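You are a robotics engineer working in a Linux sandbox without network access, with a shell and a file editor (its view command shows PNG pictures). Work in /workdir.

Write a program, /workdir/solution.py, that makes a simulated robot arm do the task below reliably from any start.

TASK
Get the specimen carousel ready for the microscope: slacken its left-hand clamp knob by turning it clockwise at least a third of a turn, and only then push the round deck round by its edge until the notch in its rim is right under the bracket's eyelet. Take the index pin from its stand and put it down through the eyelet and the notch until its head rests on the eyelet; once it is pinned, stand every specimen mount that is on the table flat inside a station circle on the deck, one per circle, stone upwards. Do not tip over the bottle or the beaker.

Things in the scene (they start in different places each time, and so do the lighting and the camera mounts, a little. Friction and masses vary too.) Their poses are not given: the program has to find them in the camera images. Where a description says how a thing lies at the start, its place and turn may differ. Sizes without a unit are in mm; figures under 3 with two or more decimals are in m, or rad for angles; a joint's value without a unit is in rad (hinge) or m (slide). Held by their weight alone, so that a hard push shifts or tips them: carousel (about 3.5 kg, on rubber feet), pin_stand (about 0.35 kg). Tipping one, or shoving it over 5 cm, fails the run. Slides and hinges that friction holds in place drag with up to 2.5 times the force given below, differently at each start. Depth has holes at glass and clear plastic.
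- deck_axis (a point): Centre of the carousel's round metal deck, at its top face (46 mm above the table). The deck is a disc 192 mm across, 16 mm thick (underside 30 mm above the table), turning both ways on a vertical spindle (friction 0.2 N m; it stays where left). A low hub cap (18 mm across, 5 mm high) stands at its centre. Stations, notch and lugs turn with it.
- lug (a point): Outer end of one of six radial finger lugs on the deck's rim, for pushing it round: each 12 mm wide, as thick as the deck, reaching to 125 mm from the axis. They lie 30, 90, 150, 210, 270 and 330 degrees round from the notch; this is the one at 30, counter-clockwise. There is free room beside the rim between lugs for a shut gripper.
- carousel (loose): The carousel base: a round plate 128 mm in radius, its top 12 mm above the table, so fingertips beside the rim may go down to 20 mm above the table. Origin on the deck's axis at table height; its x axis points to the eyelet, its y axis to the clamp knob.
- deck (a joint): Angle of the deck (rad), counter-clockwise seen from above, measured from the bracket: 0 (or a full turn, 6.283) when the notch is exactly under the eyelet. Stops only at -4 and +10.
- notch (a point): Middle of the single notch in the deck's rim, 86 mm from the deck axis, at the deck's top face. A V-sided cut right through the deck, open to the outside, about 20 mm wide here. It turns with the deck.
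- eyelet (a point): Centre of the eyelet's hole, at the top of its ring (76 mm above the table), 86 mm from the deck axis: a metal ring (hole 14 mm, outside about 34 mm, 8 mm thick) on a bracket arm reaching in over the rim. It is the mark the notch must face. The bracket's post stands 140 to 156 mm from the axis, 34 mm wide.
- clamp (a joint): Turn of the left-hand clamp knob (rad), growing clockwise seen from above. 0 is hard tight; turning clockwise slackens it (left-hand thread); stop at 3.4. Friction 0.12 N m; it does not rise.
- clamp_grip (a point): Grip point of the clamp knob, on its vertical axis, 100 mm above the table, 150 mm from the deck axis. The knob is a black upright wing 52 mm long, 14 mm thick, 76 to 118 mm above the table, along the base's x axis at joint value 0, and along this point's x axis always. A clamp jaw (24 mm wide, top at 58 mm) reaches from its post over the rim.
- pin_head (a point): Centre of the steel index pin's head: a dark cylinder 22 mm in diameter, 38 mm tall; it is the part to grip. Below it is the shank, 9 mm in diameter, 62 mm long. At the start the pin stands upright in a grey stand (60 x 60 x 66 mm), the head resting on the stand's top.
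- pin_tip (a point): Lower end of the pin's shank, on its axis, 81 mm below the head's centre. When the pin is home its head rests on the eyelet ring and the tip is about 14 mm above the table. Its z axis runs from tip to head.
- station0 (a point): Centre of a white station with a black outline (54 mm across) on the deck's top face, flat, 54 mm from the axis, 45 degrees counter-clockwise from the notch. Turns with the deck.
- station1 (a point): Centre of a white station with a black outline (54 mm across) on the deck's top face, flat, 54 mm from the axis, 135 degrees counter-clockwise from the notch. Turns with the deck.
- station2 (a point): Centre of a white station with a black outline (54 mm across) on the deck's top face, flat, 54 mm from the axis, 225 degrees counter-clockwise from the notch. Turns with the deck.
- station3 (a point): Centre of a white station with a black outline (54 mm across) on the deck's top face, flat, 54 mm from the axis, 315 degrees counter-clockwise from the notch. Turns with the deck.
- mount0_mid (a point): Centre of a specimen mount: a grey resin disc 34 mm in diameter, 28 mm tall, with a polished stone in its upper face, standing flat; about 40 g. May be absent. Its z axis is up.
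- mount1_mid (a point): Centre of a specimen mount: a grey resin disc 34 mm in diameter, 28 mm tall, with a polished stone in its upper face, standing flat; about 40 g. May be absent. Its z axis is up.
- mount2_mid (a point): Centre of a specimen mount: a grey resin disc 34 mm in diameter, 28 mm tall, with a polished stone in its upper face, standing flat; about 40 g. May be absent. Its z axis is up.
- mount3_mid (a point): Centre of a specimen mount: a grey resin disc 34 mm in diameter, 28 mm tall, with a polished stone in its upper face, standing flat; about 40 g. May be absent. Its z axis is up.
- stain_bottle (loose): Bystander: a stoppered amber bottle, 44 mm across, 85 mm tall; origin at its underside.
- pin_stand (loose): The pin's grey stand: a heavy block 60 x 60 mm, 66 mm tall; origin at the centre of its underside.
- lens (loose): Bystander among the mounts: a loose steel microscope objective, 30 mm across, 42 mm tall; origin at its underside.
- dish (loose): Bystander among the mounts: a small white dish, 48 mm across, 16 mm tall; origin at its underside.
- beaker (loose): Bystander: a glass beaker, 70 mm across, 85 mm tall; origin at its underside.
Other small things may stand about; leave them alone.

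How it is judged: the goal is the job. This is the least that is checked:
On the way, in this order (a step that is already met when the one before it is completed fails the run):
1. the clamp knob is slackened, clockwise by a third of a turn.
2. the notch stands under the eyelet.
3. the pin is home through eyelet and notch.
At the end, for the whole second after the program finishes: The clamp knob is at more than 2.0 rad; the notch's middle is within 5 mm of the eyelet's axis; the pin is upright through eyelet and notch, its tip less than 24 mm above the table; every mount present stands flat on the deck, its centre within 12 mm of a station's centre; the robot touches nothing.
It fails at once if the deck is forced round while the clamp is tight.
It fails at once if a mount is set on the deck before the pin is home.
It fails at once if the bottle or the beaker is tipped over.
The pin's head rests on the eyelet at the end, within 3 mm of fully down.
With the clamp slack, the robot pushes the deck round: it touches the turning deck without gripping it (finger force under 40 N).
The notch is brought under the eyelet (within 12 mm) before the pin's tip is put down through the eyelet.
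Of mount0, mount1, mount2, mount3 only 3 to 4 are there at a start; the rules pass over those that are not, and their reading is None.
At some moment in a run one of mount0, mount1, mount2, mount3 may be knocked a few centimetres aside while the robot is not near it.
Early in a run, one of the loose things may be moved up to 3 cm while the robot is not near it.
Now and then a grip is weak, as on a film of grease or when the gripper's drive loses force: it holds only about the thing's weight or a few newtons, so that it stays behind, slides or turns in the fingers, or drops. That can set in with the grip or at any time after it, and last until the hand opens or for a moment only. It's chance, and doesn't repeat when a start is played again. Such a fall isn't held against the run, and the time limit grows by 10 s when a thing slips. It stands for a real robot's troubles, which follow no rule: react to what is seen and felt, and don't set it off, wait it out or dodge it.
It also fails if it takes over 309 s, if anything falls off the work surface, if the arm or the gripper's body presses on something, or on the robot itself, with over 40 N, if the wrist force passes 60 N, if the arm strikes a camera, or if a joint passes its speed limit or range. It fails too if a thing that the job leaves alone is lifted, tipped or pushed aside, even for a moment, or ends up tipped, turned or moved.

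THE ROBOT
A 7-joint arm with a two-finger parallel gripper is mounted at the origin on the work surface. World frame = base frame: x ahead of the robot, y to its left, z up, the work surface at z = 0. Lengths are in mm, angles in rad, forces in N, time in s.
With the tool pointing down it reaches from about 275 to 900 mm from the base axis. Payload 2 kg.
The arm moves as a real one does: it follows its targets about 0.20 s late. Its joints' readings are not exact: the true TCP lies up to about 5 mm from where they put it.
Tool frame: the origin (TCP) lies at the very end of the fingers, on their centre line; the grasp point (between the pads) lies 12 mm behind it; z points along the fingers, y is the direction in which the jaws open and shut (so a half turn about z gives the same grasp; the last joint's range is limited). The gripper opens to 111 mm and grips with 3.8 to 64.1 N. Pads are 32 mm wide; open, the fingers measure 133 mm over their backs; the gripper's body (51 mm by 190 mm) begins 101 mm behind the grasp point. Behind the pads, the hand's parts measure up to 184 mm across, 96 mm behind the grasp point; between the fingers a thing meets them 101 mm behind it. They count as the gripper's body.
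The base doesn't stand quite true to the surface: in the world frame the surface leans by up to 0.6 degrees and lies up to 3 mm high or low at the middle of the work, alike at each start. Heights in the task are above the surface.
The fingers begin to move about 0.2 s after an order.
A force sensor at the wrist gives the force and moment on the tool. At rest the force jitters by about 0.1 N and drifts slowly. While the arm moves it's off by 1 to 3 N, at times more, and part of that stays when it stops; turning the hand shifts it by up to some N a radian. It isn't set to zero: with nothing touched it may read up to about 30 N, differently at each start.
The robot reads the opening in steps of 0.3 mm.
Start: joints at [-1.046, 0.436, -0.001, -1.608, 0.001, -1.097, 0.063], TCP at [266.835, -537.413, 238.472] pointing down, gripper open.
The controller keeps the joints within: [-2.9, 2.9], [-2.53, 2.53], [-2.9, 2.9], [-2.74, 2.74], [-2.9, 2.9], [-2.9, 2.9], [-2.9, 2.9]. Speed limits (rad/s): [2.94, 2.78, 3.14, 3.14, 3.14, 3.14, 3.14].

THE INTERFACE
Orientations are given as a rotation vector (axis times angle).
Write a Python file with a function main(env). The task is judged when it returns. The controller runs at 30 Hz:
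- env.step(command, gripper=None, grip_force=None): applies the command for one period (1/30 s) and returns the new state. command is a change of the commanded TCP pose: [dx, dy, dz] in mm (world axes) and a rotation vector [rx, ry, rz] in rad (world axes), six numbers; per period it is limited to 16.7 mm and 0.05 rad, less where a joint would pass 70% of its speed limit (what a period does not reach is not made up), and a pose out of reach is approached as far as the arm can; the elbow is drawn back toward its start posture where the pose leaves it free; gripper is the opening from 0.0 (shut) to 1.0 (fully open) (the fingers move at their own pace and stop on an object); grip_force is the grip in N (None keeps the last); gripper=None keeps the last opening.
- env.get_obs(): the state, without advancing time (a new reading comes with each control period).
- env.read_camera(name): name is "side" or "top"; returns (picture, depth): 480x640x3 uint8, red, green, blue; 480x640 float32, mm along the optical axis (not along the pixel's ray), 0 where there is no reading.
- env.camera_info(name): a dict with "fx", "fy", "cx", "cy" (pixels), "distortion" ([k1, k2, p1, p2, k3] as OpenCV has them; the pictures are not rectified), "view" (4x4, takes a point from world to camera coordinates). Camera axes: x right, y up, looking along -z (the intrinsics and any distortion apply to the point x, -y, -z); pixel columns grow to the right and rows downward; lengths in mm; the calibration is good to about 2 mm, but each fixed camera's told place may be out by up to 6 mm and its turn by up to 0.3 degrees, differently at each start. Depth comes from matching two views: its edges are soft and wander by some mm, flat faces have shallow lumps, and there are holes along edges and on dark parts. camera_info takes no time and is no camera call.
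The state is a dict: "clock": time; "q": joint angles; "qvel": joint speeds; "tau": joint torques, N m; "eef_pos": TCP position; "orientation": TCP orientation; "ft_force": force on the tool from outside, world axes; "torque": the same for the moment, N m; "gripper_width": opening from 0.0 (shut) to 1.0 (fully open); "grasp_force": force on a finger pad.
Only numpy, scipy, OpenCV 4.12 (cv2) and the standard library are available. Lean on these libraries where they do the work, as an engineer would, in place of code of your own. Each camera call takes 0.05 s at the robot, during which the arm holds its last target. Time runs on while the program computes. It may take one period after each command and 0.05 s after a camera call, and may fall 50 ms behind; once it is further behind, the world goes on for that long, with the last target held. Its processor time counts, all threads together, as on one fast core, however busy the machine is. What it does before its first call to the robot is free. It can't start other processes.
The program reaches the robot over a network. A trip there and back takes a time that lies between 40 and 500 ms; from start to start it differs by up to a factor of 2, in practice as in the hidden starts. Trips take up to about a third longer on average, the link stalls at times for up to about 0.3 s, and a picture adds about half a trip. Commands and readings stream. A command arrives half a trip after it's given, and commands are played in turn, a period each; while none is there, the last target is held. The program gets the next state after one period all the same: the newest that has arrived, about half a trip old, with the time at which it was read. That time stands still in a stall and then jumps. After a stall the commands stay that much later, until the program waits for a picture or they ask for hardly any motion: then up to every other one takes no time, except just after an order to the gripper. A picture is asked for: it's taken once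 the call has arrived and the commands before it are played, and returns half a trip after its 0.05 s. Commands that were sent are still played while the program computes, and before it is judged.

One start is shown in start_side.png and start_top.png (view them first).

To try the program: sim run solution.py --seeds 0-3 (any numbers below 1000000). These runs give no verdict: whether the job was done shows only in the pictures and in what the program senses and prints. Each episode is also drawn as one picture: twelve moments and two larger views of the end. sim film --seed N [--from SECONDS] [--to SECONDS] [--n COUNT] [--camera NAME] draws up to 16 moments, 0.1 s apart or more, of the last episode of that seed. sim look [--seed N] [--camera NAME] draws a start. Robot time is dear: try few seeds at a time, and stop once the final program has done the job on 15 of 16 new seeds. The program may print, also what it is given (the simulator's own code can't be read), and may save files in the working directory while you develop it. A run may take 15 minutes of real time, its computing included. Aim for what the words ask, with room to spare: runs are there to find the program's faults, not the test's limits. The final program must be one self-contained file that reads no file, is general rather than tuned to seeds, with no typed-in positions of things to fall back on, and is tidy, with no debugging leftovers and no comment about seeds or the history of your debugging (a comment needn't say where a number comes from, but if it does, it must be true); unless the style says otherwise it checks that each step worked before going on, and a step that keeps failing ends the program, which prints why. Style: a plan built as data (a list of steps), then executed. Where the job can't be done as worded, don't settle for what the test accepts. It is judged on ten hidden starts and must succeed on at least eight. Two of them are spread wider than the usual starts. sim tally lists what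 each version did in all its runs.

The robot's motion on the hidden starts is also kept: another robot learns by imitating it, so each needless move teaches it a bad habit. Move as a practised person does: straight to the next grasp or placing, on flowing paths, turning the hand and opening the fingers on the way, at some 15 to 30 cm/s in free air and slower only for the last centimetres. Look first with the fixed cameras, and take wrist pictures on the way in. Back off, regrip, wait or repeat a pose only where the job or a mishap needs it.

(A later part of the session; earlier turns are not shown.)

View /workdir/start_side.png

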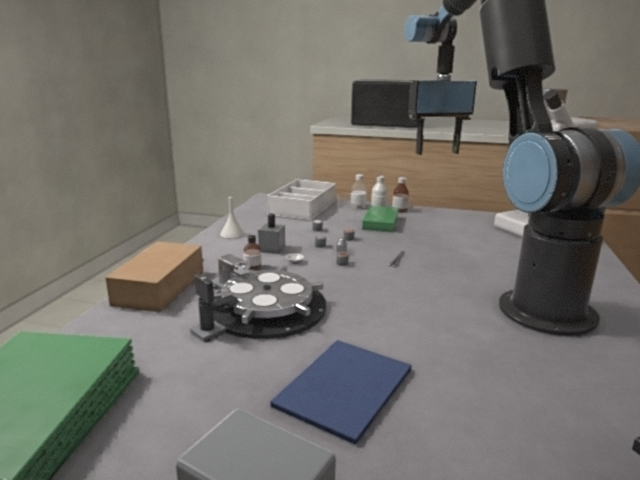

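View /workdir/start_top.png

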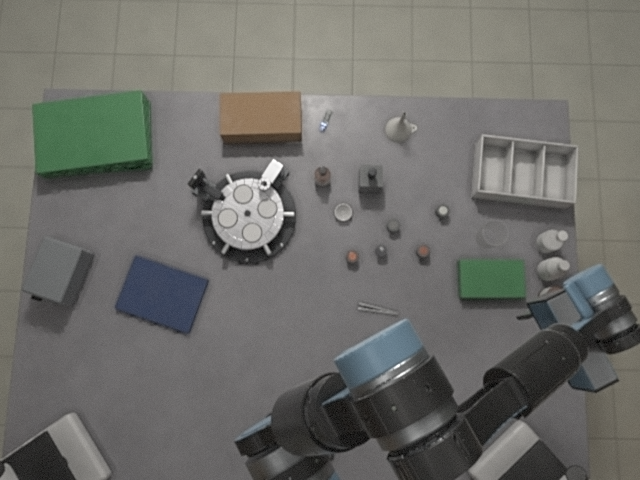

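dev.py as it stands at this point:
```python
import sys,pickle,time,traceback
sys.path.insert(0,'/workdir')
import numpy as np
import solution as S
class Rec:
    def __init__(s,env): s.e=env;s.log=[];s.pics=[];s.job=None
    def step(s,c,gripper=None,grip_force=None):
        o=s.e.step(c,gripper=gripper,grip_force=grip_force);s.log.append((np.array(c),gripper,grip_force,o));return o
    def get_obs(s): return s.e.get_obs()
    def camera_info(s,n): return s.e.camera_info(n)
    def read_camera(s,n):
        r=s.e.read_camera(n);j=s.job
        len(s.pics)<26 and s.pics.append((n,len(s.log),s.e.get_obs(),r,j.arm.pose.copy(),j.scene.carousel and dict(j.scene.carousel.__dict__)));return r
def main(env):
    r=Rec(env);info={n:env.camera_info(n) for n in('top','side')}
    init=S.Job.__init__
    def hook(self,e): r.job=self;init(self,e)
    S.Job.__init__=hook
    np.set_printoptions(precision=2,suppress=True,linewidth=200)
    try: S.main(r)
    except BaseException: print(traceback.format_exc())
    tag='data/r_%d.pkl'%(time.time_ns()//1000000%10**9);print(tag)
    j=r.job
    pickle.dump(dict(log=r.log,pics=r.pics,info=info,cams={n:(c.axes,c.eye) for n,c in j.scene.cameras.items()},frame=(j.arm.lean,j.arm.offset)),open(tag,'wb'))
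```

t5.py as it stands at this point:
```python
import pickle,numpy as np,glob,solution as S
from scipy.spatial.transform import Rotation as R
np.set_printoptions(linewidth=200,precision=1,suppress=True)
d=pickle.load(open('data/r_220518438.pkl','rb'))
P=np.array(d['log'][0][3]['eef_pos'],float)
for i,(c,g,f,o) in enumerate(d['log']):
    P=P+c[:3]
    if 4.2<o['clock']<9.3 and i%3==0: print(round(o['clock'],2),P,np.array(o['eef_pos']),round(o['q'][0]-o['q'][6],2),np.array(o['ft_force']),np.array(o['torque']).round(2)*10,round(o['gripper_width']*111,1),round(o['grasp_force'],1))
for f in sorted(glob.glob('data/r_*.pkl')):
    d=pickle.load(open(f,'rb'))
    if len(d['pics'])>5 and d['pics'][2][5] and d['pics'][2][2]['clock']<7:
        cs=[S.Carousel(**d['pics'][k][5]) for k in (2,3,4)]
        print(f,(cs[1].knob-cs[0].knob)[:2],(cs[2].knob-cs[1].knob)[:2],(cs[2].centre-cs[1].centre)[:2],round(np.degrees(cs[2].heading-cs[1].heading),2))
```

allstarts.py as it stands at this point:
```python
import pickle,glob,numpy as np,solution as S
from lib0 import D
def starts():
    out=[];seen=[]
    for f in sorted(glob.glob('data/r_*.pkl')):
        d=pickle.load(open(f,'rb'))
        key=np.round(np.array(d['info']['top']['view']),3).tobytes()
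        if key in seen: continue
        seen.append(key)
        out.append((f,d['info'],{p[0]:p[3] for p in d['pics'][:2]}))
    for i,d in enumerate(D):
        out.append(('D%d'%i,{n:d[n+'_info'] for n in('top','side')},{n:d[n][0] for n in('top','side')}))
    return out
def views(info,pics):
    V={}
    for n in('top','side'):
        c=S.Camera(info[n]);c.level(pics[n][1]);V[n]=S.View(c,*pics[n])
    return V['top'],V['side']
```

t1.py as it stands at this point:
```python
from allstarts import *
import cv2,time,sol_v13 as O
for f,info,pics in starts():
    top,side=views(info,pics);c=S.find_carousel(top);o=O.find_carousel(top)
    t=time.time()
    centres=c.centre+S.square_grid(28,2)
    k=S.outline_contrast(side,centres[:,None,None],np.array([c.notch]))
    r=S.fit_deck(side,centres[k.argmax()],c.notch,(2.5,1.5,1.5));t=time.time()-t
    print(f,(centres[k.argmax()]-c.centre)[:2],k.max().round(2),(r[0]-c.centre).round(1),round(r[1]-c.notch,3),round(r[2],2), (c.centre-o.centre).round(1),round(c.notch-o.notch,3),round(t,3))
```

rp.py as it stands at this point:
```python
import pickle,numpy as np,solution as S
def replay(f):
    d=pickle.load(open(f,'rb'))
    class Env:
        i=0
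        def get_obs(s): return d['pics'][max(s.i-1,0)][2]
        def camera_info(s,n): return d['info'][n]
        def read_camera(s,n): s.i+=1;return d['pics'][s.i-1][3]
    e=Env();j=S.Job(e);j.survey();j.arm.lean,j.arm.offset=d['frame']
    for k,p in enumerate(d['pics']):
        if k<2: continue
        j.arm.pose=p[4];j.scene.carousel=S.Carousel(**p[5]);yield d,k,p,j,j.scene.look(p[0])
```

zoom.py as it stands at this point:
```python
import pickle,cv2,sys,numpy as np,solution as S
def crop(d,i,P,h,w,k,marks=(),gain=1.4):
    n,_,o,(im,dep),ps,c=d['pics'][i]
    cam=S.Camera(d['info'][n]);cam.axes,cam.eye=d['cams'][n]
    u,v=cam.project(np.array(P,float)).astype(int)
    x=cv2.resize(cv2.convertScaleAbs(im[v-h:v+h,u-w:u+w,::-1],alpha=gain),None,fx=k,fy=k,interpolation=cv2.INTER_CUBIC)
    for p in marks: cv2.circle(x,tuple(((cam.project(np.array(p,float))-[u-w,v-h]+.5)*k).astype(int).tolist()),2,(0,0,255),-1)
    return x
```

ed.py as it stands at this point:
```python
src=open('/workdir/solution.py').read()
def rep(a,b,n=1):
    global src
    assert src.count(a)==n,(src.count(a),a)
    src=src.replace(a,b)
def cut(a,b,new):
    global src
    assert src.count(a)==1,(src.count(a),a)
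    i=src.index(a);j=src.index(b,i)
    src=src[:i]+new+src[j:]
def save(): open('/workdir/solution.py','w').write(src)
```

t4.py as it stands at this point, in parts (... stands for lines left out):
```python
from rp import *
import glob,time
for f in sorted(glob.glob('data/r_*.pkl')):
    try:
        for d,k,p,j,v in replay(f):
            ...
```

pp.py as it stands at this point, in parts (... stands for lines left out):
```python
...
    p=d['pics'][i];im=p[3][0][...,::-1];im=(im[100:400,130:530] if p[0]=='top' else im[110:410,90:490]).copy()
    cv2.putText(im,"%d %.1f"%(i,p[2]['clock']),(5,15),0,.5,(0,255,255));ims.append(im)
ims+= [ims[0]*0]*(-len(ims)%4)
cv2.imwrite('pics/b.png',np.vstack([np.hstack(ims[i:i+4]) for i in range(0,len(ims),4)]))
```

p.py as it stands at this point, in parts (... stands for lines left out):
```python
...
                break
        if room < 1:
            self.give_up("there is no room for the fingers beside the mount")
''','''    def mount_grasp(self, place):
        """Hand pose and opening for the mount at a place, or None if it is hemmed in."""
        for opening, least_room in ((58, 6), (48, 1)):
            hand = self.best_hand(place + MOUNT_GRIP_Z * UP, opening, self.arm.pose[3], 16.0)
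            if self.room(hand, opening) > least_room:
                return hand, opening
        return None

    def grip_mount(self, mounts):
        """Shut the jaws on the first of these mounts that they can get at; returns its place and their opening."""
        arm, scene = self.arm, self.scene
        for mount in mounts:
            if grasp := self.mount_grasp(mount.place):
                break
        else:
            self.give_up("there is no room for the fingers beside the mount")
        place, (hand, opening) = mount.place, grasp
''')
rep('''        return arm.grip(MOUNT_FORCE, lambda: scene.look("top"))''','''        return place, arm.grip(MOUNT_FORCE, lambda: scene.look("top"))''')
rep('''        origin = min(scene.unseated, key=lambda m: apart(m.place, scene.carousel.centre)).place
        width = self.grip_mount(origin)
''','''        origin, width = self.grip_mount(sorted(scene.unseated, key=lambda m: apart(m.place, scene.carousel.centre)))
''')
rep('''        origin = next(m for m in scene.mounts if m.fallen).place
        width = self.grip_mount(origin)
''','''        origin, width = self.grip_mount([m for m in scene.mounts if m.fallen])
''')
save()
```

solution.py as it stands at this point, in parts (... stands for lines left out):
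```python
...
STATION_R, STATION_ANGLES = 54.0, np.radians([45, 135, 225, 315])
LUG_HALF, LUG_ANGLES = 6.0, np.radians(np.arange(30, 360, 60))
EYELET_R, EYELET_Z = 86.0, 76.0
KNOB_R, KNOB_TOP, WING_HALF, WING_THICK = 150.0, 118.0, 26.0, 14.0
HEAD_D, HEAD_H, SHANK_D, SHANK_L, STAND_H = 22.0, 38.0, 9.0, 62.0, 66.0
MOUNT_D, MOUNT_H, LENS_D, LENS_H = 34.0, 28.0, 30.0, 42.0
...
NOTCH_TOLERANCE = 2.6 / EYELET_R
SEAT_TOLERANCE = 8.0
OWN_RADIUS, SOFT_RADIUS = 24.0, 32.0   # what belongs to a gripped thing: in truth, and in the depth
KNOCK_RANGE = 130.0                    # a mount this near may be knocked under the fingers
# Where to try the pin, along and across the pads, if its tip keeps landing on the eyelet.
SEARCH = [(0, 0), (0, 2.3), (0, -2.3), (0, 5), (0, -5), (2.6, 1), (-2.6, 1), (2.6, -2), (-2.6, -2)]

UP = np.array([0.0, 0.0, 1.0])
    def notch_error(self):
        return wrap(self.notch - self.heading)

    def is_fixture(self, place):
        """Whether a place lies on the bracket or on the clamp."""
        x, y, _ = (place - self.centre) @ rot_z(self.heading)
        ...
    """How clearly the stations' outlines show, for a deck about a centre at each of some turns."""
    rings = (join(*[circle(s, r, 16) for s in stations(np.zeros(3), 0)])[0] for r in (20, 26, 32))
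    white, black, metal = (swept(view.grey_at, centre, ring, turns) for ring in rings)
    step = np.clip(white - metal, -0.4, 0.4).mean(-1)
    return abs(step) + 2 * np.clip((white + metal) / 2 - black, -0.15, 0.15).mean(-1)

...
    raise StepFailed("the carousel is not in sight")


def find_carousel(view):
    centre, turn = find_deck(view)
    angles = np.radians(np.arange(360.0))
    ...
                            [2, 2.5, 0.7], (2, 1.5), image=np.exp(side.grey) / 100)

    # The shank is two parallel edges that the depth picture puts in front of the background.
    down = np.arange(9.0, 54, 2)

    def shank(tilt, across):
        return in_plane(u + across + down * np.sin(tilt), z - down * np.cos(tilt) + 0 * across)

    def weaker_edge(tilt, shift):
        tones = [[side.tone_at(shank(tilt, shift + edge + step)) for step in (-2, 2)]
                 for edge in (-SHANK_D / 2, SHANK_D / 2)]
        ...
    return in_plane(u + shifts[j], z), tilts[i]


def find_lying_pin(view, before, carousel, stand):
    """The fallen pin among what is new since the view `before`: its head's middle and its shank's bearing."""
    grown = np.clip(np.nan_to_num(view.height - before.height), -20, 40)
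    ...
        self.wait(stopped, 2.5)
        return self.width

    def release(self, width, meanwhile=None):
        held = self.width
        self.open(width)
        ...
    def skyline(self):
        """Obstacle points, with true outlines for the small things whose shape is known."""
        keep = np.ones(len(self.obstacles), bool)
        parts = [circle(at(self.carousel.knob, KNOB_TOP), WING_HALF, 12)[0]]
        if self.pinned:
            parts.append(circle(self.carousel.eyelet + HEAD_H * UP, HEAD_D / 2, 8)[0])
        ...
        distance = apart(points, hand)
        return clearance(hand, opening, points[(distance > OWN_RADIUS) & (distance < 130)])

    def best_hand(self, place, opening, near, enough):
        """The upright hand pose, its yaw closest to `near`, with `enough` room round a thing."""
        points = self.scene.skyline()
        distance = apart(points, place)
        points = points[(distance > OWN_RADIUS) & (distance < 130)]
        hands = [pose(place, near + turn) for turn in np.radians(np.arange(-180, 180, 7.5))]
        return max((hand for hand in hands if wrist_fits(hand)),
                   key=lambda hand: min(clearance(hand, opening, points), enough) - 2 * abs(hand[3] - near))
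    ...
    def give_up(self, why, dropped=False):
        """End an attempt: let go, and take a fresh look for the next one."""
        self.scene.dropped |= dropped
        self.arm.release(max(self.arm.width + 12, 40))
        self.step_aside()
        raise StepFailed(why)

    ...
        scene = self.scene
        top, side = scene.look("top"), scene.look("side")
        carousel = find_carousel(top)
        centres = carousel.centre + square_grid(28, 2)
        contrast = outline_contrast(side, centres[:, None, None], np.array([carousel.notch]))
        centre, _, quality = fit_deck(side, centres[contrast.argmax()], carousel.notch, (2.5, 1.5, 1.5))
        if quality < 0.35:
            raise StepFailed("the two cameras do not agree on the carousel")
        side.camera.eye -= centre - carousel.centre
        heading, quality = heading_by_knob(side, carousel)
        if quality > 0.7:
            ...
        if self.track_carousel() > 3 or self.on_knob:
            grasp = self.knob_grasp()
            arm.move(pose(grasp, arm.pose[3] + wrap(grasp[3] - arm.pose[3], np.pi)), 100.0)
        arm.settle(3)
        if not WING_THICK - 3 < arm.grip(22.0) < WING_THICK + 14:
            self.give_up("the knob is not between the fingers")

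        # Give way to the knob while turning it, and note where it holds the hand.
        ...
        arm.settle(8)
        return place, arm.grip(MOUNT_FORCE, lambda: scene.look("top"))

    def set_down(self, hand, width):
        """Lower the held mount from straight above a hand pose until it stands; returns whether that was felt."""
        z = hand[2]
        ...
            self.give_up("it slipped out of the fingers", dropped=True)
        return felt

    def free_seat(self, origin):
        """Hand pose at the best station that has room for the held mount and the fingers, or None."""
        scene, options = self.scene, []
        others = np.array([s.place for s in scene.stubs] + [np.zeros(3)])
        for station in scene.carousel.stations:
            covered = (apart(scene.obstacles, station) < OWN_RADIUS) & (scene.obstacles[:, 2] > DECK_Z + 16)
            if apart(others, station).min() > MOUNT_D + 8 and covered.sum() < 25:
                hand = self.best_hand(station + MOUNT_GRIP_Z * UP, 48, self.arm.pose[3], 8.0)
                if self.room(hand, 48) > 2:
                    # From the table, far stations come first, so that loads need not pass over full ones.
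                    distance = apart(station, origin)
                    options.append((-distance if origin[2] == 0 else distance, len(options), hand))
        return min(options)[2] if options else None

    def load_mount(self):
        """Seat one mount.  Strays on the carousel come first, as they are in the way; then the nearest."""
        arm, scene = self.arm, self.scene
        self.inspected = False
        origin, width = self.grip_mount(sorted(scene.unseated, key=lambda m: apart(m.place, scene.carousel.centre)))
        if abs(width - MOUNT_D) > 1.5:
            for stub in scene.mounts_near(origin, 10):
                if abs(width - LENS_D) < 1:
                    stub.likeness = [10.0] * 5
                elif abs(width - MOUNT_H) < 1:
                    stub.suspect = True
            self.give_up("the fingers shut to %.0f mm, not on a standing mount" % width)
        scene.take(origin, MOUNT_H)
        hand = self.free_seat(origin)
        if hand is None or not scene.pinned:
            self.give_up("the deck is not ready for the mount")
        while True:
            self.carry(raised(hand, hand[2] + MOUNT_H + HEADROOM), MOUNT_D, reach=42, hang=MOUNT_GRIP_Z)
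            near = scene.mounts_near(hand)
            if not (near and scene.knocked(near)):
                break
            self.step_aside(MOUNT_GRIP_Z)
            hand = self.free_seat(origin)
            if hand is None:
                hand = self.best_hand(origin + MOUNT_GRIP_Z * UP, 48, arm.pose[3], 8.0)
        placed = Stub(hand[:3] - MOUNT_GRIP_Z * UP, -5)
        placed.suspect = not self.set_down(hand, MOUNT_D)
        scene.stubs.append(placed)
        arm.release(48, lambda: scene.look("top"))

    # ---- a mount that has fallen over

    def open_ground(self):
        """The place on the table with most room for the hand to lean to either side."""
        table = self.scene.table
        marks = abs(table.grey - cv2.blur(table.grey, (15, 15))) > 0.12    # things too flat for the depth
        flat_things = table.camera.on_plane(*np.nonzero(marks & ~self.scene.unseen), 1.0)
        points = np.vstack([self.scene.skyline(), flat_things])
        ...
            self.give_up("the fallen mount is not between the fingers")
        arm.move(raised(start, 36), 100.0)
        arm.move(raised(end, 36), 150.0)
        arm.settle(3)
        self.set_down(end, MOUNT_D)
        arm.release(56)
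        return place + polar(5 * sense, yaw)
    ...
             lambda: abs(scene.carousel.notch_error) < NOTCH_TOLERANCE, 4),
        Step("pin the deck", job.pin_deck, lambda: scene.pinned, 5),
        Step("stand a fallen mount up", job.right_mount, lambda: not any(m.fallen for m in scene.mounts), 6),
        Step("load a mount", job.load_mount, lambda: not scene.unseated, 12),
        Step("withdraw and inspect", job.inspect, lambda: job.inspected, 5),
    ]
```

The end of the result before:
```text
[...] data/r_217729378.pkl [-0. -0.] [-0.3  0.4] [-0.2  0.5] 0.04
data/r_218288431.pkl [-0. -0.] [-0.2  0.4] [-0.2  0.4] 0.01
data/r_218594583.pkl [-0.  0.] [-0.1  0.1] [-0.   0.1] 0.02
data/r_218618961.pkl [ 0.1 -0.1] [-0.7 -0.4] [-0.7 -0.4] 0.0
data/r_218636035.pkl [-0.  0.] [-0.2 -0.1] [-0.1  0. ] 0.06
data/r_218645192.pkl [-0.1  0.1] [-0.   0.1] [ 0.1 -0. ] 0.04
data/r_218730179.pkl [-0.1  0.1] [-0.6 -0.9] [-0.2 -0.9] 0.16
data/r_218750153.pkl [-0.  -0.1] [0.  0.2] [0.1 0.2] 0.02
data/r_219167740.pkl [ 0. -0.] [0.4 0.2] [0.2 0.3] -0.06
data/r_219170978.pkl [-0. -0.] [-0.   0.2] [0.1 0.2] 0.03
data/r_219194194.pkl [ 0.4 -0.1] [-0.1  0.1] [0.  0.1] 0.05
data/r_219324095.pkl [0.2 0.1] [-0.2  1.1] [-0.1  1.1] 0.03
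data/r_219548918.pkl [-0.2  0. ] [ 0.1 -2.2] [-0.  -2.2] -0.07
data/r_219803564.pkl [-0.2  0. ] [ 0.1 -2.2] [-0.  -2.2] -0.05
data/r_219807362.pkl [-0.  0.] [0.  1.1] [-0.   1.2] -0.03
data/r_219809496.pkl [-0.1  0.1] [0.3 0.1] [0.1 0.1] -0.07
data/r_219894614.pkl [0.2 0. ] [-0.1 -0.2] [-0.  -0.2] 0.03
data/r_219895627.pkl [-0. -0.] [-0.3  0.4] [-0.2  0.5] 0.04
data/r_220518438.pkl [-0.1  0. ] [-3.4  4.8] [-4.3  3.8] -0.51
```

```bash
cd /workdir && sim run dev.py --seeds 106 | tee o1.txt; cat > t5.py <<'E'
import pickle,numpy as np
for f in ('data/r_219809496.pkl','data/r_219807362.pkl','data/r_220518438.pkl'):
    d=pickle.load(open(f,'rb'))
    t=np.array([l[3]['clock'] for l in d['log']]);F=np.array([l[3]['ft_force'][2] for l in d['log']])
    from scipy.signal import find_peaks
    m=t>19;i,_=find_peaks(F[m],prominence=4,distance=30);print(f,(F[m][i]-np.median(F[m])).round(1))
E
python t5.py
cat > t1.py <<'E'
from allstarts import *
import cv2
f,info,pics=[s for s in starts() if '220442869' in s[0]][0]
top,side=views(info,pics);c=S.find_carousel(top);print(c.__dict__)
centres=c.centre+S.square_grid(28,2)
k=S.outline_contrast(side,centres[:,None,None],np.array([c.notch]))
r=S.fit_deck(side,centres[k.argmax()],c.notch,(2.5,1.5,1.5));print(centres[k.argmax()]-c.centre,k.max(),r[0]-c.centre,r[1]-c.notch,r[2])
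u,v=side.camera.project(S.at(c.centre,46)).astype(int)
im=cv2.resize(side.rgb[v-32:v+32,u-60:u+60,::-1],None,fx=8,fy=8,interpolation=cv2.INTER_CUBIC)
for s in S.stations(r[0],r[1]):
    for p in side.camera.project(S.circle(s,26,16)[0]): cv2.circle(im,tuple(((p-[u-60,v-32]+.5)*8).astype(int).tolist()),2,(0,0,255),-1)
K=cv2.resize(cv2.normalize(k.reshape(29,29),None,0,255,cv2.NORM_MINMAX).astype(np.uint8),(512,512),interpolation=0)
cv2.imwrite('pics/a.png',np.hstack([im,np.dstack([K]*3)]))
E
python t1.py
```

View /workdir/pics/a.png

```text
seed 106: ran (61.93 s, 1.24 s of it while the program computed)
  peaks (forces smoothed over 0.04 s; joint_speed as a share of its limit): {'wrist_N': 27.36, 'joint_speed': 0.44}
  printed:
      0.7 s  survey the table: done
      9.3 s  slacken the clamp: done
     13.4 s  push the notch under the eyelet: done
     23.3 s  pin the deck: done
     30.1 s  load a mount: done
     38.6 s  load a mount: done
     47.7 s  load a mount: done
     50.0 s  load a mount: there is no room for the fingers beside the mount
     50.9 s  load a mount: there is no room for the fingers beside the mount
     51.8 s  load a mount: there is no room for the fingers beside the mount
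     52.7 s  load a mount: there is no room for the fingers beside the mount
     53.7 s  load a mount: there is no room for the fingers beside the mount
     54.6 s  load a mount: there is no room for the fingers beside the mount
     56.5 s  load a mount: there is no room for the fingers beside the mount
     58.5 s  load a mount: there is no room for the fingers beside the mount
     60.4 s  load a mount: there is no room for the fingers beside the mount
    Stopped: could not load a mount: there is no room for the fingers beside the mount.
    data/r_220942113.pkl
seed 106 drawn, picture: /workdir/pics/film_60_106.png
1 run
data/r_219809496.pkl [14.3 12.  11.6 11.3 14.2]
data/r_219807362.pkl [ 6.1 13.6 13.6]
data/r_220518438.pkl [14.7 14.3 13.4 13.1 12.8 12.  13.6 10.2 14. ]
{'centre': array([535.55708653, 119.06407103,   0.        ]), 'heading': np.float64(0.12823338080632696), 'notch': np.float64(4.060684815493934)}
[-28. -28.   0.] 0.1524306 [-29.8323415  -25.58636037   0.        ] -0.0027332310008505445 0.14285714285714285
```

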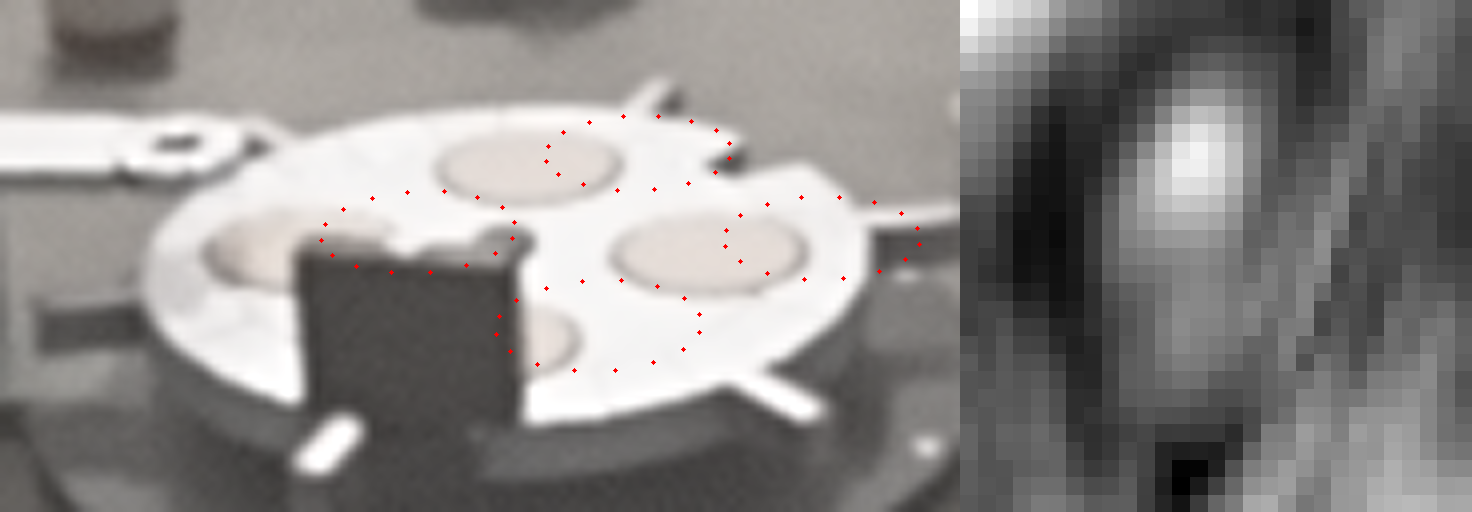

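```bash
cd /workdir && cat > t4.py <<'E'
from rp import *
from zoom import crop
import cv2,glob,io,contextlib
np.set_printoptions(linewidth=200,precision=1,suppress=True)
ims=[]
def radon(side,hand,und,t0,clip):
    along=S.polar(1.0,hand[3])
    tilts=t0+np.radians(np.arange(-14,14.01,.25));T=tilts[:,None,None];a=np.arange(-7.,7.1,1)[:,None];down=np.arange(9.,57,2)
    P=und+(a+down*np.sin(T))[...,None]*along-(down*np.cos(T)+0*a)[...,None]*S.UP
    t=side.tone_at(P);g=np.clip(t[:,2:]-t[:,:-2],-clip,clip)
    m=g.mean(2) ; E=np.sqrt((m**2).sum(-1).mean(-1))
    return np.degrees(tilts[E.argmax()]),E.max()*100,E.max()/np.median(E)
for f in sorted(glob.glob('data/r_*.pkl')):
    try:
        for d,k,p,j,v in replay(f):
            c=j.scene.carousel
            if p[0]=='side' and S.apart(p[4],c.eyelet)<8 and p[4][2]>150:
                h=j.arm.measured
                r=S.sight_held_pin(v,h,True)
                if r is None: continue
                und=S.sight_held_pin(v,h,False)[0]
                R=[radon(v,h,und,r[1]*(abs(r[1])>.5),c) for c in (.05,.1,.3)]
                print(len(ims),f[7:-4],k,'hand %.1f'%np.degrees(h[4]),'old %.1f'%np.degrees(r[1]),*[np.array(x) for x in R])
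                a=S.polar(1.0,h[3]);t=np.radians(R[1][0])
                ims.append(crop(d,k,und-25*S.UP,28,14,5,[und+(x*np.sin(t))*a-x*np.cos(t)*S.UP for x in (0,66)],gain=1.6))
    except TypeError as e: pass
ims+=[ims[0]*0]*(-len(ims)%13)
cv2.imwrite('pics/a.png',np.vstack([np.hstack(ims[i:i+13]) for i in range(0,len(ims),13)]))
E
python t4.py
cat > t8.py <<'E'
from rp import *
from zoom import crop
import cv2
ims=[]
for d,k,p,j,v in replay('data/r_220942113.pkl'):
    s=j.scene;c=s.carousel
    print(k,p[0],round(p[2]['clock'],1),[(*x.place.round().astype(int).tolist(),) for x in s.stubs])
    if p[0]=='top' and p[2]['clock']>46 and len(ims)<3:
        s.pinned=True
        ims.append(crop(d,k,S.at(c.centre,60),70,70,4.5,[x.place+28*S.UP for x in s.stubs]+[q for q in s.skyline()[::2] if q[2]>60 and S.apart(q,c.centre)<170]))
print(c.eyelet,c.stations,c.centre,c.heading)
cv2.imwrite('pics/b.png',np.hstack(ims))
E
python t8.py
```

View /workdir/pics/a.png

View /workdir/pics/b.png

```text
0 216364680 6 hand 0.0 old -2.0 [0.  7.9 1.3] [-0.2 13.7  1.3] [-0.5 15.   1.3]
1 216369253 5 hand 0.0 old 1.0 [1.8 8.  1.5] [ 0.8 14.5  1.5] [ 0.8 19.1  1.4]
2 216371465 6 hand 0.0 old -4.0 [0.8 7.5 1.6] [ 0.  13.1  1.6] [ 0.  15.8  1.5]
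3 216596100 5 hand 0.0 old -0.5 [-6.5  4.3  1.2] [-6.2  6.3  1.1] [-6.5  6.9  1.1]
4 216936705 5 hand 0.0 old -4.0 [-2.   7.4  1.4] [-0.8 12.9  1.5] [-1.  16.5  1.5]
5 217650214 8 hand 0.0 old -37.5 [-38.7   5.6   1.2] [-38.    8.8   1.3] [-37.2   9.8   1.3]
6 217729378 5 hand 0.0 old -2.5 [-0.5  7.5  1.5] [-0.2 12.2  1.5] [-0.5 13.1  1.5]
7 218288431 5 hand 0.0 old 0.5 [0.2 8.  1.5] [ 0.2 14.   1.6] [ 0.  16.8  1.5]
8 218594583 5 hand 0.0 old -1.5 [-0.8  6.3  1.3] [0.2 8.6 1.4] [-0.8  8.7  1.4]
9 218618961 5 hand 0.0 old 1.0 [0.8 8.  1.4] [ 2.  13.   1.4] [ 2.  14.3  1.4]
10 218636035 6 hand 0.0 old 0.0 [0.8 8.3 1.5] [ 0.2 15.4  1.6] [ 0.2 21.   1.5]
11 218645192 6 hand 0.0 old 0.5 [14.   4.5  1.5] [14.   6.5  1.6] [14.   6.7  1.7]
12 218730179 6 hand 0.0 old 0.0 [0.5 8.3 1.5] [ 0.  15.7  1.5] [ 0.  24.   1.5]
13 218750153 7 hand 0.0 old 0.0 [0.5 7.2 1.4] [ 0.  11.5  1.4] [ 0.2 12.8  1.4]
14 219167740 5 hand 0.0 old -0.5 [-0.5  8.3  1.4] [-0.2 15.6  1.5] [-0.2 20.8  1.5]
15 219170978 6 hand 0.0 old 0.0 [0.5 7.4 1.4] [ 1.  10.9  1.4] [ 0.8 11.3  1.4]
16 219194194 6 hand 0.0 old 0.0 [-1.5  6.7  1.3] [-0.2 12.7  1.3] [ 1.2 20.   1.2]
17 219324095 5 hand 0.0 old 0.0 [0.8 8.3 1.5] [ 0.5 15.5  1.5] [ 0.2 22.2  1.6]
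18 219548918 6 hand 0.0 old 1.5 [1.2 7.9 1.6] [ 1.2 13.4  1.5] [ 1.2 16.5  1.5]
19 219548918 7 hand 0.0 old -4.5 [-3.   7.8  1.5] [-3.2 12.2  1.5] [-3.2 13.   1.5]
20 219548918 8 hand 0.0 old -5.5 [-5.2  8.   1.5] [-5.8 14.1  1.6] [-5.5 16.7  1.5]
21 219548918 9 hand -6.0 old 3.0 [2.5 7.9 1.6] [ 2.2 12.5  1.6] [ 2.  14.7  1.5]
22 219548918 10 hand -6.0 old 0.5 [1.8 7.7 1.5] [ 1.2 12.   1.5] [ 1.2 14.1  1.5]
23 219548918 11 hand -6.0 old -3.0 [-3.7  8.2  1.6] [-3.7 14.6  1.6] [-3.5 18.   1.6]
24 219548918 12 hand -6.0 old -6.5 [-5.8  7.7  1.5] [-6.  11.7  1.5] [-6.  13.1  1.5]
25 219548918 13 hand -6.0 old -11.0 [-11.5   7.7   2.1] [-11.2  12.4   2. ] [-11.2  15.1   1.9]
26 219548918 14 hand -16.0 old 0.0 [0.2 7.  1.2] [ 0.8 11.2  1.3] [ 1.2 12.1  1.3]
27 219803564 5 hand 0.0 old 0.0 [-0.5  7.9  1.4] [ 0.  13.1  1.4] [ 0.  15.3  1.4]
28 219803564 6 hand 0.0 old -4.0 [-2.5  7.6  1.5] [-2.8 10.3  1.5] [-2.8 10.4  1.5]
29 219807362 5 hand 0.0 old 0.5 [0.  8.2 1.5] [ 0.2 15.5  1.5] [ 0.2 22.3  1.5]
30 219807362 6 hand 0.0 old 2.5 [1.5 8.1 1.5] [ 1.5 14.4  1.5] [ 1.8 19.7  1.5]
31 219807362 7 hand 2.5 old 0.0 [-0.2  7.9  1.6] [-1.  13.7  1.5] [-1.  19.3  1.4]
32 219809496 5 hand 0.0 old 0.0 [0.2 6.8 1.5] [ 0.  12.   1.6] [ 0.  15.8  1.5]
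33 219809496 6 hand 0.0 old -1.0 [-1.8  7.2  1.5] [-2.8 12.4  1.5] [-2.8 15.6  1.5]
34 219809496 7 hand -1.0 old 0.5 [-0.5  7.3  1.6] [-0.8 11.8  1.6] [-0.8 13.   1.5]
35 219809496 8 hand -0.5 old -5.0 [-2.5  7.5  1.4] [-3.  13.4  1.5] [-3.  16.5  1.6]
36 219894614 5 hand 0.0 old 0.0 [0.5 8.4 1.5] [-0.2 16.   1.5] [-0.2 23.6  1.5]
37 219895627 5 hand 0.0 old -2.0 [-0.2  7.5  1.5] [-0.2 12.2  1.5] [-0.2 13.1  1.5]
2 top 5.2 [(543, -15, 0), (510, -299, 0), (440, -144, 0), (381, -240, 0)]
3 top 9.2 [(543, -15, 0), (510, -299, 0), (441, -144, 0), (381, -240, 0)]
4 top 13.4 [(543, -15, 0), (510, -299, 0), (440, -145, 0), (381, -241, 0)]
5 side 20.6 [(543, -15, 0), (510, -299, 0), (440, -145, 0), (381, -241, 0)]
6 top 23.2 [(543, -15, 0), (509, -300, 0), (441, -144, 0), (381, -241, 0)]
7 side 25.5 [(543, -15, 0), (509, -300, 0), (441, -144, 0), (381, -241, 0)]
8 top 26.7 [(509, -300, 0), (443, -145, 0), (381, -241, 0), (543, -15, 0)]
9 top 30.1 [(510, -299, 0), (440, -144, 0), (381, -241, 0)]
10 side 32.9 [(510, -299, 0), (440, -144, 0), (381, -241, 0)]
11 top 34.1 [(527, 215, 46), (510, -299, 0), (440, -144, 0), (381, -241, 0)]
12 side 37.1 [(527, 215, 46), (510, -299, 0), (440, -144, 0), (381, -241, 0)]
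13 top 38.6 [(510, -300, 0), (442, -144, 0), (527, 215, 46)]
14 side 41.6 [(510, -300, 0), (442, -144, 0), (527, 215, 46)]
15 top 42.8 [(565, 240, 46), (567, 149, 46), (510, -300, 0), (442, -144, 0)]
16 side 46.1 [(565, 240, 46), (567, 149, 46), (510, -300, 0), (442, -144, 0)]
17 top 47.6 [(440, -143, 0), (567, 148, 46), (565, 240, 46)]
18 top 50.0 [(440, -144, 0), (567, 149, 46), (565, 239, 46), (528, 214, 46)]
19 top 50.9 [(440, -143, 0), (566, 240, 46), (567, 149, 46), (527, 214, 46)]
20 top 51.8 [(440, -144, 0), (567, 149, 46), (565, 237, 46), (526, 214, 46)]
21 top 52.7 [(440, -144, 0), (565, 240, 46), (567, 149, 46), (526, 214, 46)]
22 top 53.7 [(440, -144, 0), (565, 236, 46), (567, 149, 46), (526, 215, 46)]
23 top 54.6 [(440, -144, 0), (567, 149, 46), (566, 240, 46), (527, 214, 46)]
24 top 56.5 [(440, -144, 0), (565, 240, 46), (567, 149, 46), (526, 214, 46)]
25 top 58.5 [(441, -143, 0), (567, 150, 46), (565, 240, 46), (525, 215, 46)]
[586.86310607 208.27913146  76.        ] [[526.15733362 216.01843422  46.        ]
 [460.93940483 176.28656081  46.        ]
 [500.67127825 111.06863202  46.        ]
 [565.88920703 150.80050543  46.        ]] [513.41430593 163.54353312   0.        ] 0.5470633072151324
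Traceback (most recent call last):
  File "/workdir/t4.py", line 15, in <module>
    for d,k,p,j,v in replay(f):
                     ~~~~~~^^^
  File "/workdir/rp.py", line 9, in replay
    e=Env();j=S.Job(e);j.survey();j.arm.lean,j.arm.offset=d['frame']
                       ~~~~~~~~^^
  File "/workdir/solution.py", line 1083, in survey
    raise StepFailed("the two cameras do not agree on the carousel")
solution.StepFailed: the two cameras do not agree on the carousel
```

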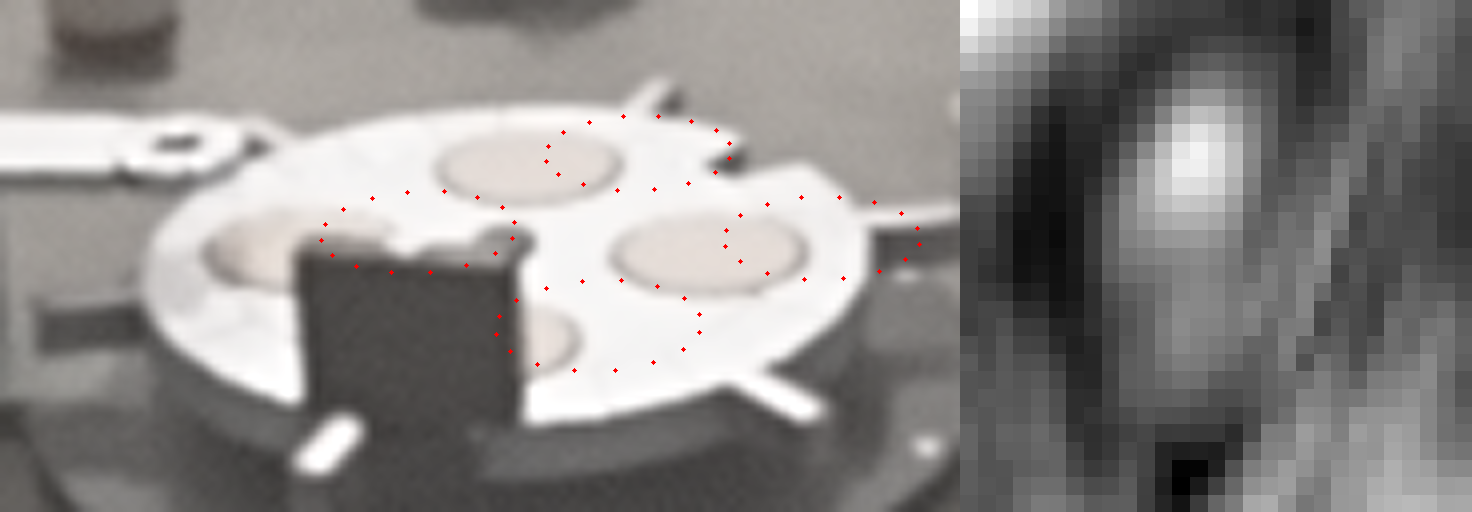

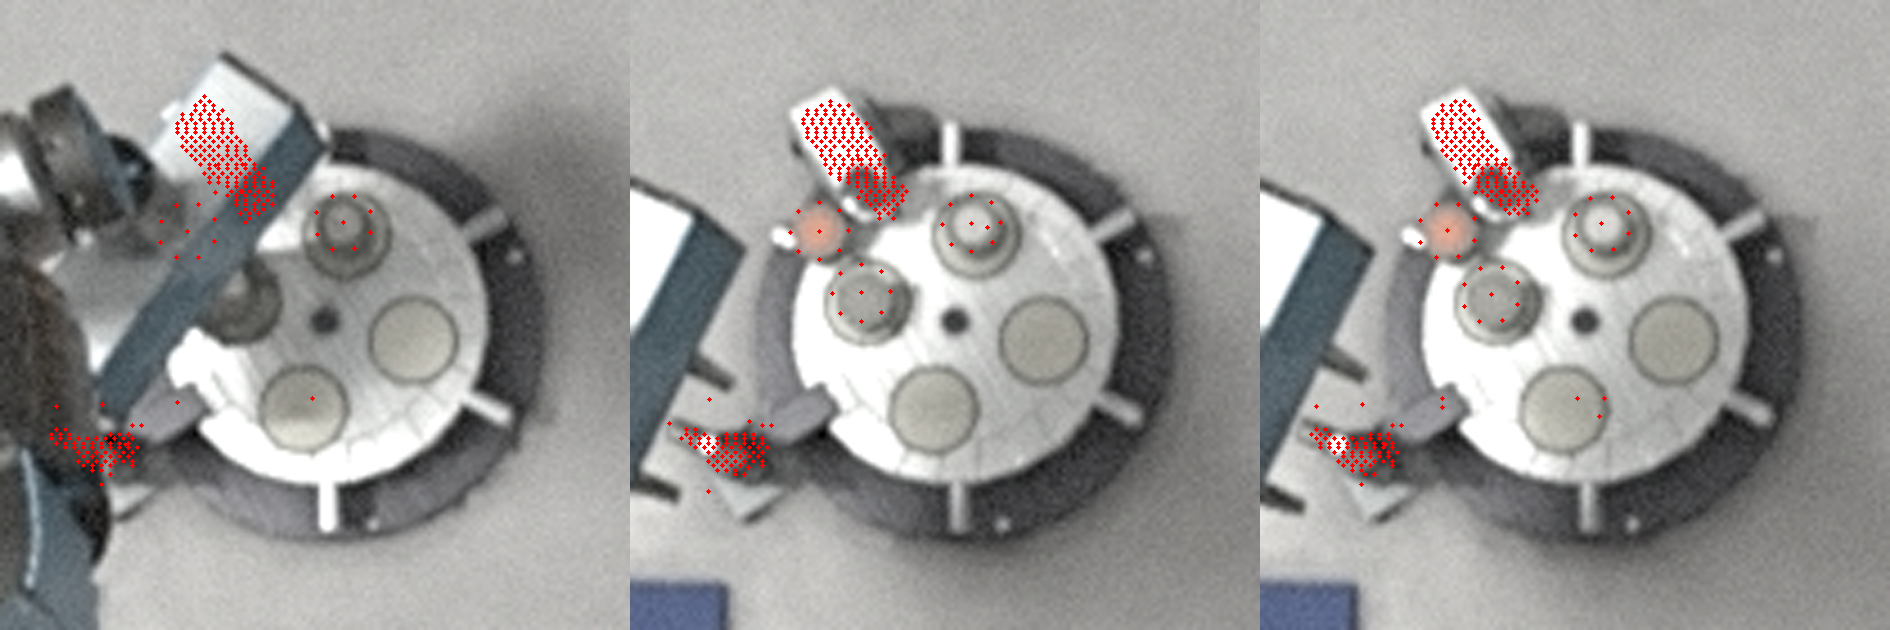

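```bash
cd /workdir && cat > p.py <<'E'
from ed import *
# side camera registration
rep('''def find_carousel(view):''','''def find_known_deck(view, carousel):
    """Where a second camera, whose own place is a little off, sees the deck's axis."""
    centres = carousel.centre + square_grid(28, 2)
    contrast = outline_contrast(view, centres[:, None, None], np.array([carousel.notch])).reshape(29, 29)
    best_first = np.argsort(-(contrast * (contrast == ndimage.maximum_filter(contrast, 7))).ravel())
    fits = [fit_deck(view, centres[i], carousel.notch, (2.5, 1.5, 1.5)) for i in best_first[:4]]
    centre, _, quality = max(fits, key=lambda fit: fit[2] - 5 * abs(fit[1] - carousel.notch))
    if quality < 0.3:
        raise StepFailed("the two cameras do not agree on the carousel")
    return centre


def find_carousel(view):''')
cut('''        centres = carousel.centre + square_grid(28, 2)
        contrast = outline_contrast(side''','''        side.camera.eye -=''','''        centre = find_known_deck(side, carousel)
''')
rep("np.clip(white - metal, -0.4, 0.4)","np.clip(white - metal, -0.2, 0.2)")

# tilt of the held pin
cut('''    def weaker_edge(tilt, shift):''','def find_lying_pin','''    tilts = np.radians(np.arange(-52, 52.1, 0.5))[:, None]
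    edges = [np.linalg.norm(side.tone_at(shank(tilts, edge - 2)) - side.tone_at(shank(tilts, edge + 2)), axis=-1)
             for edge in (-SHANK_D / 2, SHANK_D / 2)]
    in_front = 1 - np.mean(abs(side.beyond(shank(tilts, 0))) > 50, axis=1)
    evidence = (np.minimum(np.minimum(*edges), 0.2) + 0.02).mean(1) * in_front
    tilted = evidence.max() > max(1.4 * evidence[abs(tilts[:, 0]) < 0.02].max() + 0.01, 0.1)
    rough = tilts[evidence.argmax(), 0] if tilted else 0.0
    if not (tilted or nudged):
        return in_plane(u, z), 0.0

    # Averaged along its true direction, the shank's streaks of light and shade stay sharpest.
    tilts = rough + np.radians(np.arange(-9, 9.1, 0.25))
    tones = side.tone_at(shank(tilts[:, None, None], np.arange(-7.0, 7.1)[:, None]))
    streaks = np.clip(tones[:, 2:] - tones[:, :-2], -0.1, 0.1).mean(2)
    sharpness = np.sqrt((streaks ** 2).sum(-1).mean(-1))
    return in_plane(u, z), tilts[sharpness.argmax()] if sharpness.max() > 0.075 else rough


''')
rep("    down = np.arange(9.0, 54, 2)\n","    down = np.arange(9.0, 57, 2)\n")
rep("z - down * np.cos(tilt) + 0 * across)\n\n","z - down * np.cos(tilt))\n")
cut("SEARCH = [","\nUP =","""SEARCH = [(0, 0), (0, 2.3), (0, -2.3), (2.6, 0), (2.6, 3), (2.6, -3), (0, 5), (0, -5), (-2.6, 2), (-2.6, -2),
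          (5.2, 2), (5.2, -2), (2.6, 6), (2.6, -6), (-2.6, 5.5), (-2.6, -5.5), (-5.2, 0), (7.8, 0)]
""")

# knob: centre the jaws before squeezing
rep('''        arm.settle(3)
        if not WING_THICK - 3 < arm.grip(22.0) < WING_THICK + 14:''','''        arm.settle(3)
        arm.centre_on(WING_THICK)
        if not WING_THICK - 3 < arm.grip(22.0) < WING_THICK + 14:''')
rep('''    def release(self, width, meanwhile=None):''','''    def centre_on(self, thickness):
        """Shut the jaws lightly on a fixed thing; if only one meets it, shift the hand to even them."""
        before, normal = self.force, polar(1.0, self.pose[3] + np.pi / 2)
        spare = (self.grip(PIVOT_FORCE) - thickness) / 2 - 1
        push = (self.force - before) @ normal
        print("  centre", spare, push, self.state["clock"])
        if abs(push) > 2.5 and 0 < spare < 15:
            self.move(pose(self.measured[:3] * [1, 1, 0] + self.pose[2] * UP + np.sign(push) * spare * normal, self.pose[3]))
            self.wait(lambda: self.width < thickness + 5, 0.6)

    def release(self, width, meanwhile=None):''')

# fixtures in the skyline
rep('''    def is_fixture(self, place):''','''    @property
    def fixtures(self):
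        """Points on the upper edges of the eyelet, the bracket, the clamp's jaw and its knob."""
        points = join(circle(np.array([EYELET_R, 0, EYELET_Z]), 17, 24),
                      *[line((EYELET_R, y, EYELET_Z), (156, y, EYELET_Z), 14) for y in (-17, 17)],
                      *[line((x, 82, JAW_TOP + 4), (x, KNOB_R, JAW_TOP + 4), 14) for x in (-12, 12)],
                      circle(np.array([0, KNOB_R, KNOB_TOP]), WING_HALF, 12))[0]
        return self.centre + points @ rot_z(self.heading).T

    def is_fixture(self, place):''')
rep("KNOB_R, KNOB_TOP, WING_HALF, WING_THICK = 150.0, 118.0, 26.0, 14.0","KNOB_R, KNOB_TOP, WING_HALF, WING_THICK, JAW_TOP = 150.0, 118.0, 26.0, 14.0, 58.0")
rep("parts = [circle(at(self.carousel.knob, KNOB_TOP), WING_HALF, 12)[0]]","parts = [self.carousel.fixtures]")
rep("KNOCK_RANGE = 130.0 ","CROWDED = 65.0                         # a mount this near another may keep the fingers from it\nKNOCK_RANGE = 130.0 ")

# tight grasps
rep('''    def best_hand(self, place, opening, near, enough):
        """The upright hand pose, its yaw closest to `near`, with `enough` room round a thing."""''','''    def best_hand(self, place, opening, near, enough, aside=0.0):
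        """The upright hand pose, its yaw closest to `near`, with `enough` room round a thing.

        The hand stands `aside` of the thing along the pads.
        """''')
rep("hands = [pose(place, near + turn) for turn in np.radians(np.arange(-180, 180, 7.5))]",
    "hands = [pose(place + polar(aside, yaw), yaw) for yaw in near + np.radians(np.arange(-180, 180, 7.5))]")
cut("    def mount_grasp(","    def set_down(",'''    def mount_grasp(self, place):
        """Hand pose, opening and room for gripping the mount at a place, or None if it is hemmed in."""
        for opening, aside, least_room in ((58, 0, 6), (48, 0, 5), (48, 6, 1)):
            hand = self.best_hand(place + MOUNT_GRIP_Z * UP, opening, self.arm.pose[3], 16.0, aside)
            room = self.room(hand, opening)
            if room > least_room:
                return hand, opening, room
        return None

    def grip_mount(self, mounts):
        """Shut the jaws on the first of these mounts that they can get at; returns its place and their opening."""
        arm, scene = self.arm, self.scene
        for mount in mounts:
            if grasp := self.mount_grasp(mount.place):
                break
        else:
            self.give_up("there is no room for the fingers beside the mount")
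        hand, opening, room = grasp
        print("  grasp", opening, room)
        self.reach_over(raised(hand, hand[2] + 42), opening, jaws_above=arm.pose[2] + 25, speed=FAST)
        if scene.knocked(scene.mounts_near(mount.place)):
            self.give_up("a mount has moved")
        path = straight(arm.pose, hand)
        if room > 5:
            arm.follow(path, self.landing(path, (hand[2] + 18, 100.0)))
        else:
            arm.settle()
            if not arm.follow(path, 4.0, Touch(arm, np.inf, 6.0)):    # so slow that a landing does no harm
                arm.yield_to_contact()
                self.give_up("a finger has landed beside the mount")
        arm.settle(8)
        return mount.place, arm.grip(MOUNT_FORCE, lambda: scene.look("top"))

''')
cut("    def free_seat(","    # ---- a mount that has fallen",'''    def free_seat(self, origin):
        """Hand pose at the best station that has room and hems no stray mount in, or None."""
        scene, options = self.scene, []
        strays = [m for m in scene.unseated if m.place[2] == DECK_Z]
        for station in scene.carousel.stations:
            covered = (apart(scene.obstacles, station) < OWN_RADIUS) & (scene.obstacles[:, 2] > DECK_Z + 16)
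            taken = any(apart(s.place, station) < (CROWDED if s in strays else MOUNT_D + 8) for s in scene.stubs)
            if not taken and covered.sum() < 25:
                hand = self.best_hand(station + MOUNT_GRIP_Z * UP, 48, self.arm.pose[3], 8.0)
                if self.room(hand, 48) > 2:
                    # From the table, far stations come first, so that loads need not pass over full ones.
                    distance = apart(station, origin)
                    options.append((-distance if origin[2] == 0 else distance, len(options), hand))
        return min(options)[2] if options else None

    def load_mount(self):
        """Seat one mount.  Strays on the carousel come first, after any mount that hems them in."""
        arm, scene = self.arm, self.scene
        self.inspected = False
        first, *rest = sorted(scene.unseated, key=lambda m: apart(m.place, scene.carousel.centre))
        origin, width = self.grip_mount([first, *scene.mounts_near(first.place, CROWDED), *rest])
        if abs(width - MOUNT_D) > 1.5:
            for stub in scene.mounts_near(origin, 10):
                if abs(width - LENS_D) < 1:
                    stub.likeness = [10.0] * 5
                elif abs(width - MOUNT_H) < 1:
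                    stub.suspect = True
            self.give_up("the fingers shut to %.0f mm, not on a standing mount" % width)
        scene.take(origin, MOUNT_H)
        aside = apart(arm.pose, origin)
        hand = self.free_seat(origin)
        if not scene.pinned or (hand is None and origin[2] == 0):
            self.give_up("the deck is not ready for the mount")
        while True:
            if hand is None:    # it has to wait on the table
                spot = origin if origin[2] == 0 else self.open_ground()
                hand = self.best_hand(spot + MOUNT_GRIP_Z * UP, 48, arm.pose[3], 8.0)
            placed = Stub(hand[:3] - MOUNT_GRIP_Z * UP, -5)
            hand[:3] += polar(aside, hand[3])
            self.carry(raised(hand, hand[2] + MOUNT_H + HEADROOM), MOUNT_D, reach=42, hang=MOUNT_GRIP_Z)
            near = scene.mounts_near(hand)
            if not (near and scene.knocked(near)):
                break
            self.step_aside(MOUNT_GRIP_Z)
            hand = self.free_seat(origin)
        placed.suspect = not self.set_down(hand, MOUNT_D)
        scene.stubs.append(placed)
        arm.release(48, lambda: scene.look("top"))

''')
rep('''        self.arm.release(max(self.arm.width + 12, 40))
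''','''        if self.arm.width < 46:
            self.arm.release(max(self.arm.width + 12, 40))
''')
rep('''lambda: not scene.unseated, 12)''','''lambda: not scene.unseated, 14)''')
save()
E
python p.py
cat > t1.py <<'E'
from allstarts import *
import time
for f,info,pics in starts():
    top,side=views(info,pics);c=S.find_carousel(top);t=time.time()
    r=S.find_known_deck(side,c);t=time.time()-t;q=S.fit_deck(side,r,c.notch,(1.5,))
    print(f[-13:],(r-c.centre)[:2].round(1),round(q[1]-c.notch,3),round(q[2],2),round(t,2),end=' | ')
E
python t1.py
cat > t4.py <<'E'
from rp import *
import glob,time
for f in sorted(glob.glob('data/r_*.pkl')):
    try:
        o=[]
        for d,k,p,j,v in replay(f):
            c=j.scene.carousel
            if p[0]=='side' and S.apart(p[4],c.eyelet)<9 and p[4][2]>150:
                o.append('%.0f:%.1f'%(np.degrees(p[4][4]),np.degrees(S.sight_held_pin(v,j.arm.measured)[1])))
        print(f[7:-4],*o)
    except TypeError as e: pass
E
python t4.py
```

```text
216364680.pkl [ 1.9 -2.5] 0.006 0.85 0.1 | 216369253.pkl [6.2 0.3] 0.006 0.98 0.1 | 216371465.pkl [2.8 3.2] 0.001 0.77 0.09 | 216596100.pkl [ 1.9 -0.7] 0.003 0.98 0.09 | 216936705.pkl [0.9 6.5] -0.006 0.79 0.11 | 216978740.pkl [ 4.  -2.3] 0.003 0.88 0.08 | 217012486.pkl [-2.7 -3.2] 0.002 0.82 0.09 | 218509366.pkl [ 3.  -1.2] 0.007 0.9 0.09 | 218594583.pkl [0.4 2.8] 0.005 0.88 0.1 | 218606949.pkl [-0.8 -2.4] -0.002 0.82 0.09 | 218618961.pkl [14.7 -6.6] 0.002 0.98 0.09 | 218636035.pkl [ 7.3 -8.9] 0.002 0.79 0.09 | 218645192.pkl [-6.7 -6.5] 0.001 0.98 0.08 | 218730179.pkl [7.3 2.5] 0.008 0.85 0.08 | 218750153.pkl [ 7.7 -9. ] -0.0 0.86 0.09 | 219324095.pkl [ 2.3 -6.8] -0.002 0.87 0.09 | 219548918.pkl [8.7 0.6] 0.001 0.88 0.08 | 219809496.pkl [ 1.1 -0.5] 0.001 0.85 0.08 | 219984210.pkl [ 0.8 -2. ] 0.005 0.89 0.08 | 220037689.pkl [ -9.  -10.4] -0.001 0.95 0.08 | 220442869.pkl [ -2.4 -10. ] -0.002 0.68 0.09 | 220518438.pkl [-2.5 -7. ] 0.003 0.86 0.08 | 220942113.pkl [ 3.  -1.2] 0.003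 0.79 0.09 | D0 [  5.8 -14.1] 0.001 0.75 0.09 | D1 [-5.4 -6. ] 0.002 0.99 0.09 | D2 [2.5 3.8] 0.001 0.76 0.09 | D3 [ 1.9 -2.3] 0.007 0.83 0.08 | D4 [ 1.9 -0.7] 0.003 0.98 0.09 | D5 [6.2 0.3] 0.006 0.98 0.09 | D6 [ 4.1 -2.3] 0.002 0.88 0.09 | D7 [0.9 6.5] -0.006 0.79 0.09 | 216364680 0:-0.2
216369253 0:0.8
216371465 0:0.0
216596100 0:0.0
216936705 0:-0.8
216978740
217012486
217650214 0:-39.0 -34:-2.0
217729378 0:-0.2
218288431 0:0.2
218594583 0:0.2
218618961 0:2.0
218636035 0:0.2
218645192 0:0.0
218730179 0:0.0
218750153 0:0.0
219167740 0:-0.2
219170978 0:1.0
219194194 0:-0.2
219324095 0:0.5
219548918 0:1.2 0:-3.2 0:-5.8 -6:2.2 -6:1.2 -6:-3.7 -6:-6.0 -6:-10.2 -16:0.8
219803564 0:0.0 0:-2.8
219807362 0:0.2 0:1.5 2:-1.0
219809496 0:0.0 0:-2.8 -1:-0.8 -0:-3.0
219894614 0:-0.2
219895627 0:-0.2
219984210
220037689
220518438 0:0.0 0:6.5 6:0.0 -10:9.2 4:0.0 -9:8.5 3:0.0 8:0.0 8:0.0 -7:4.5 2:0.0 -3:1.8
220942113 0:4.8
```

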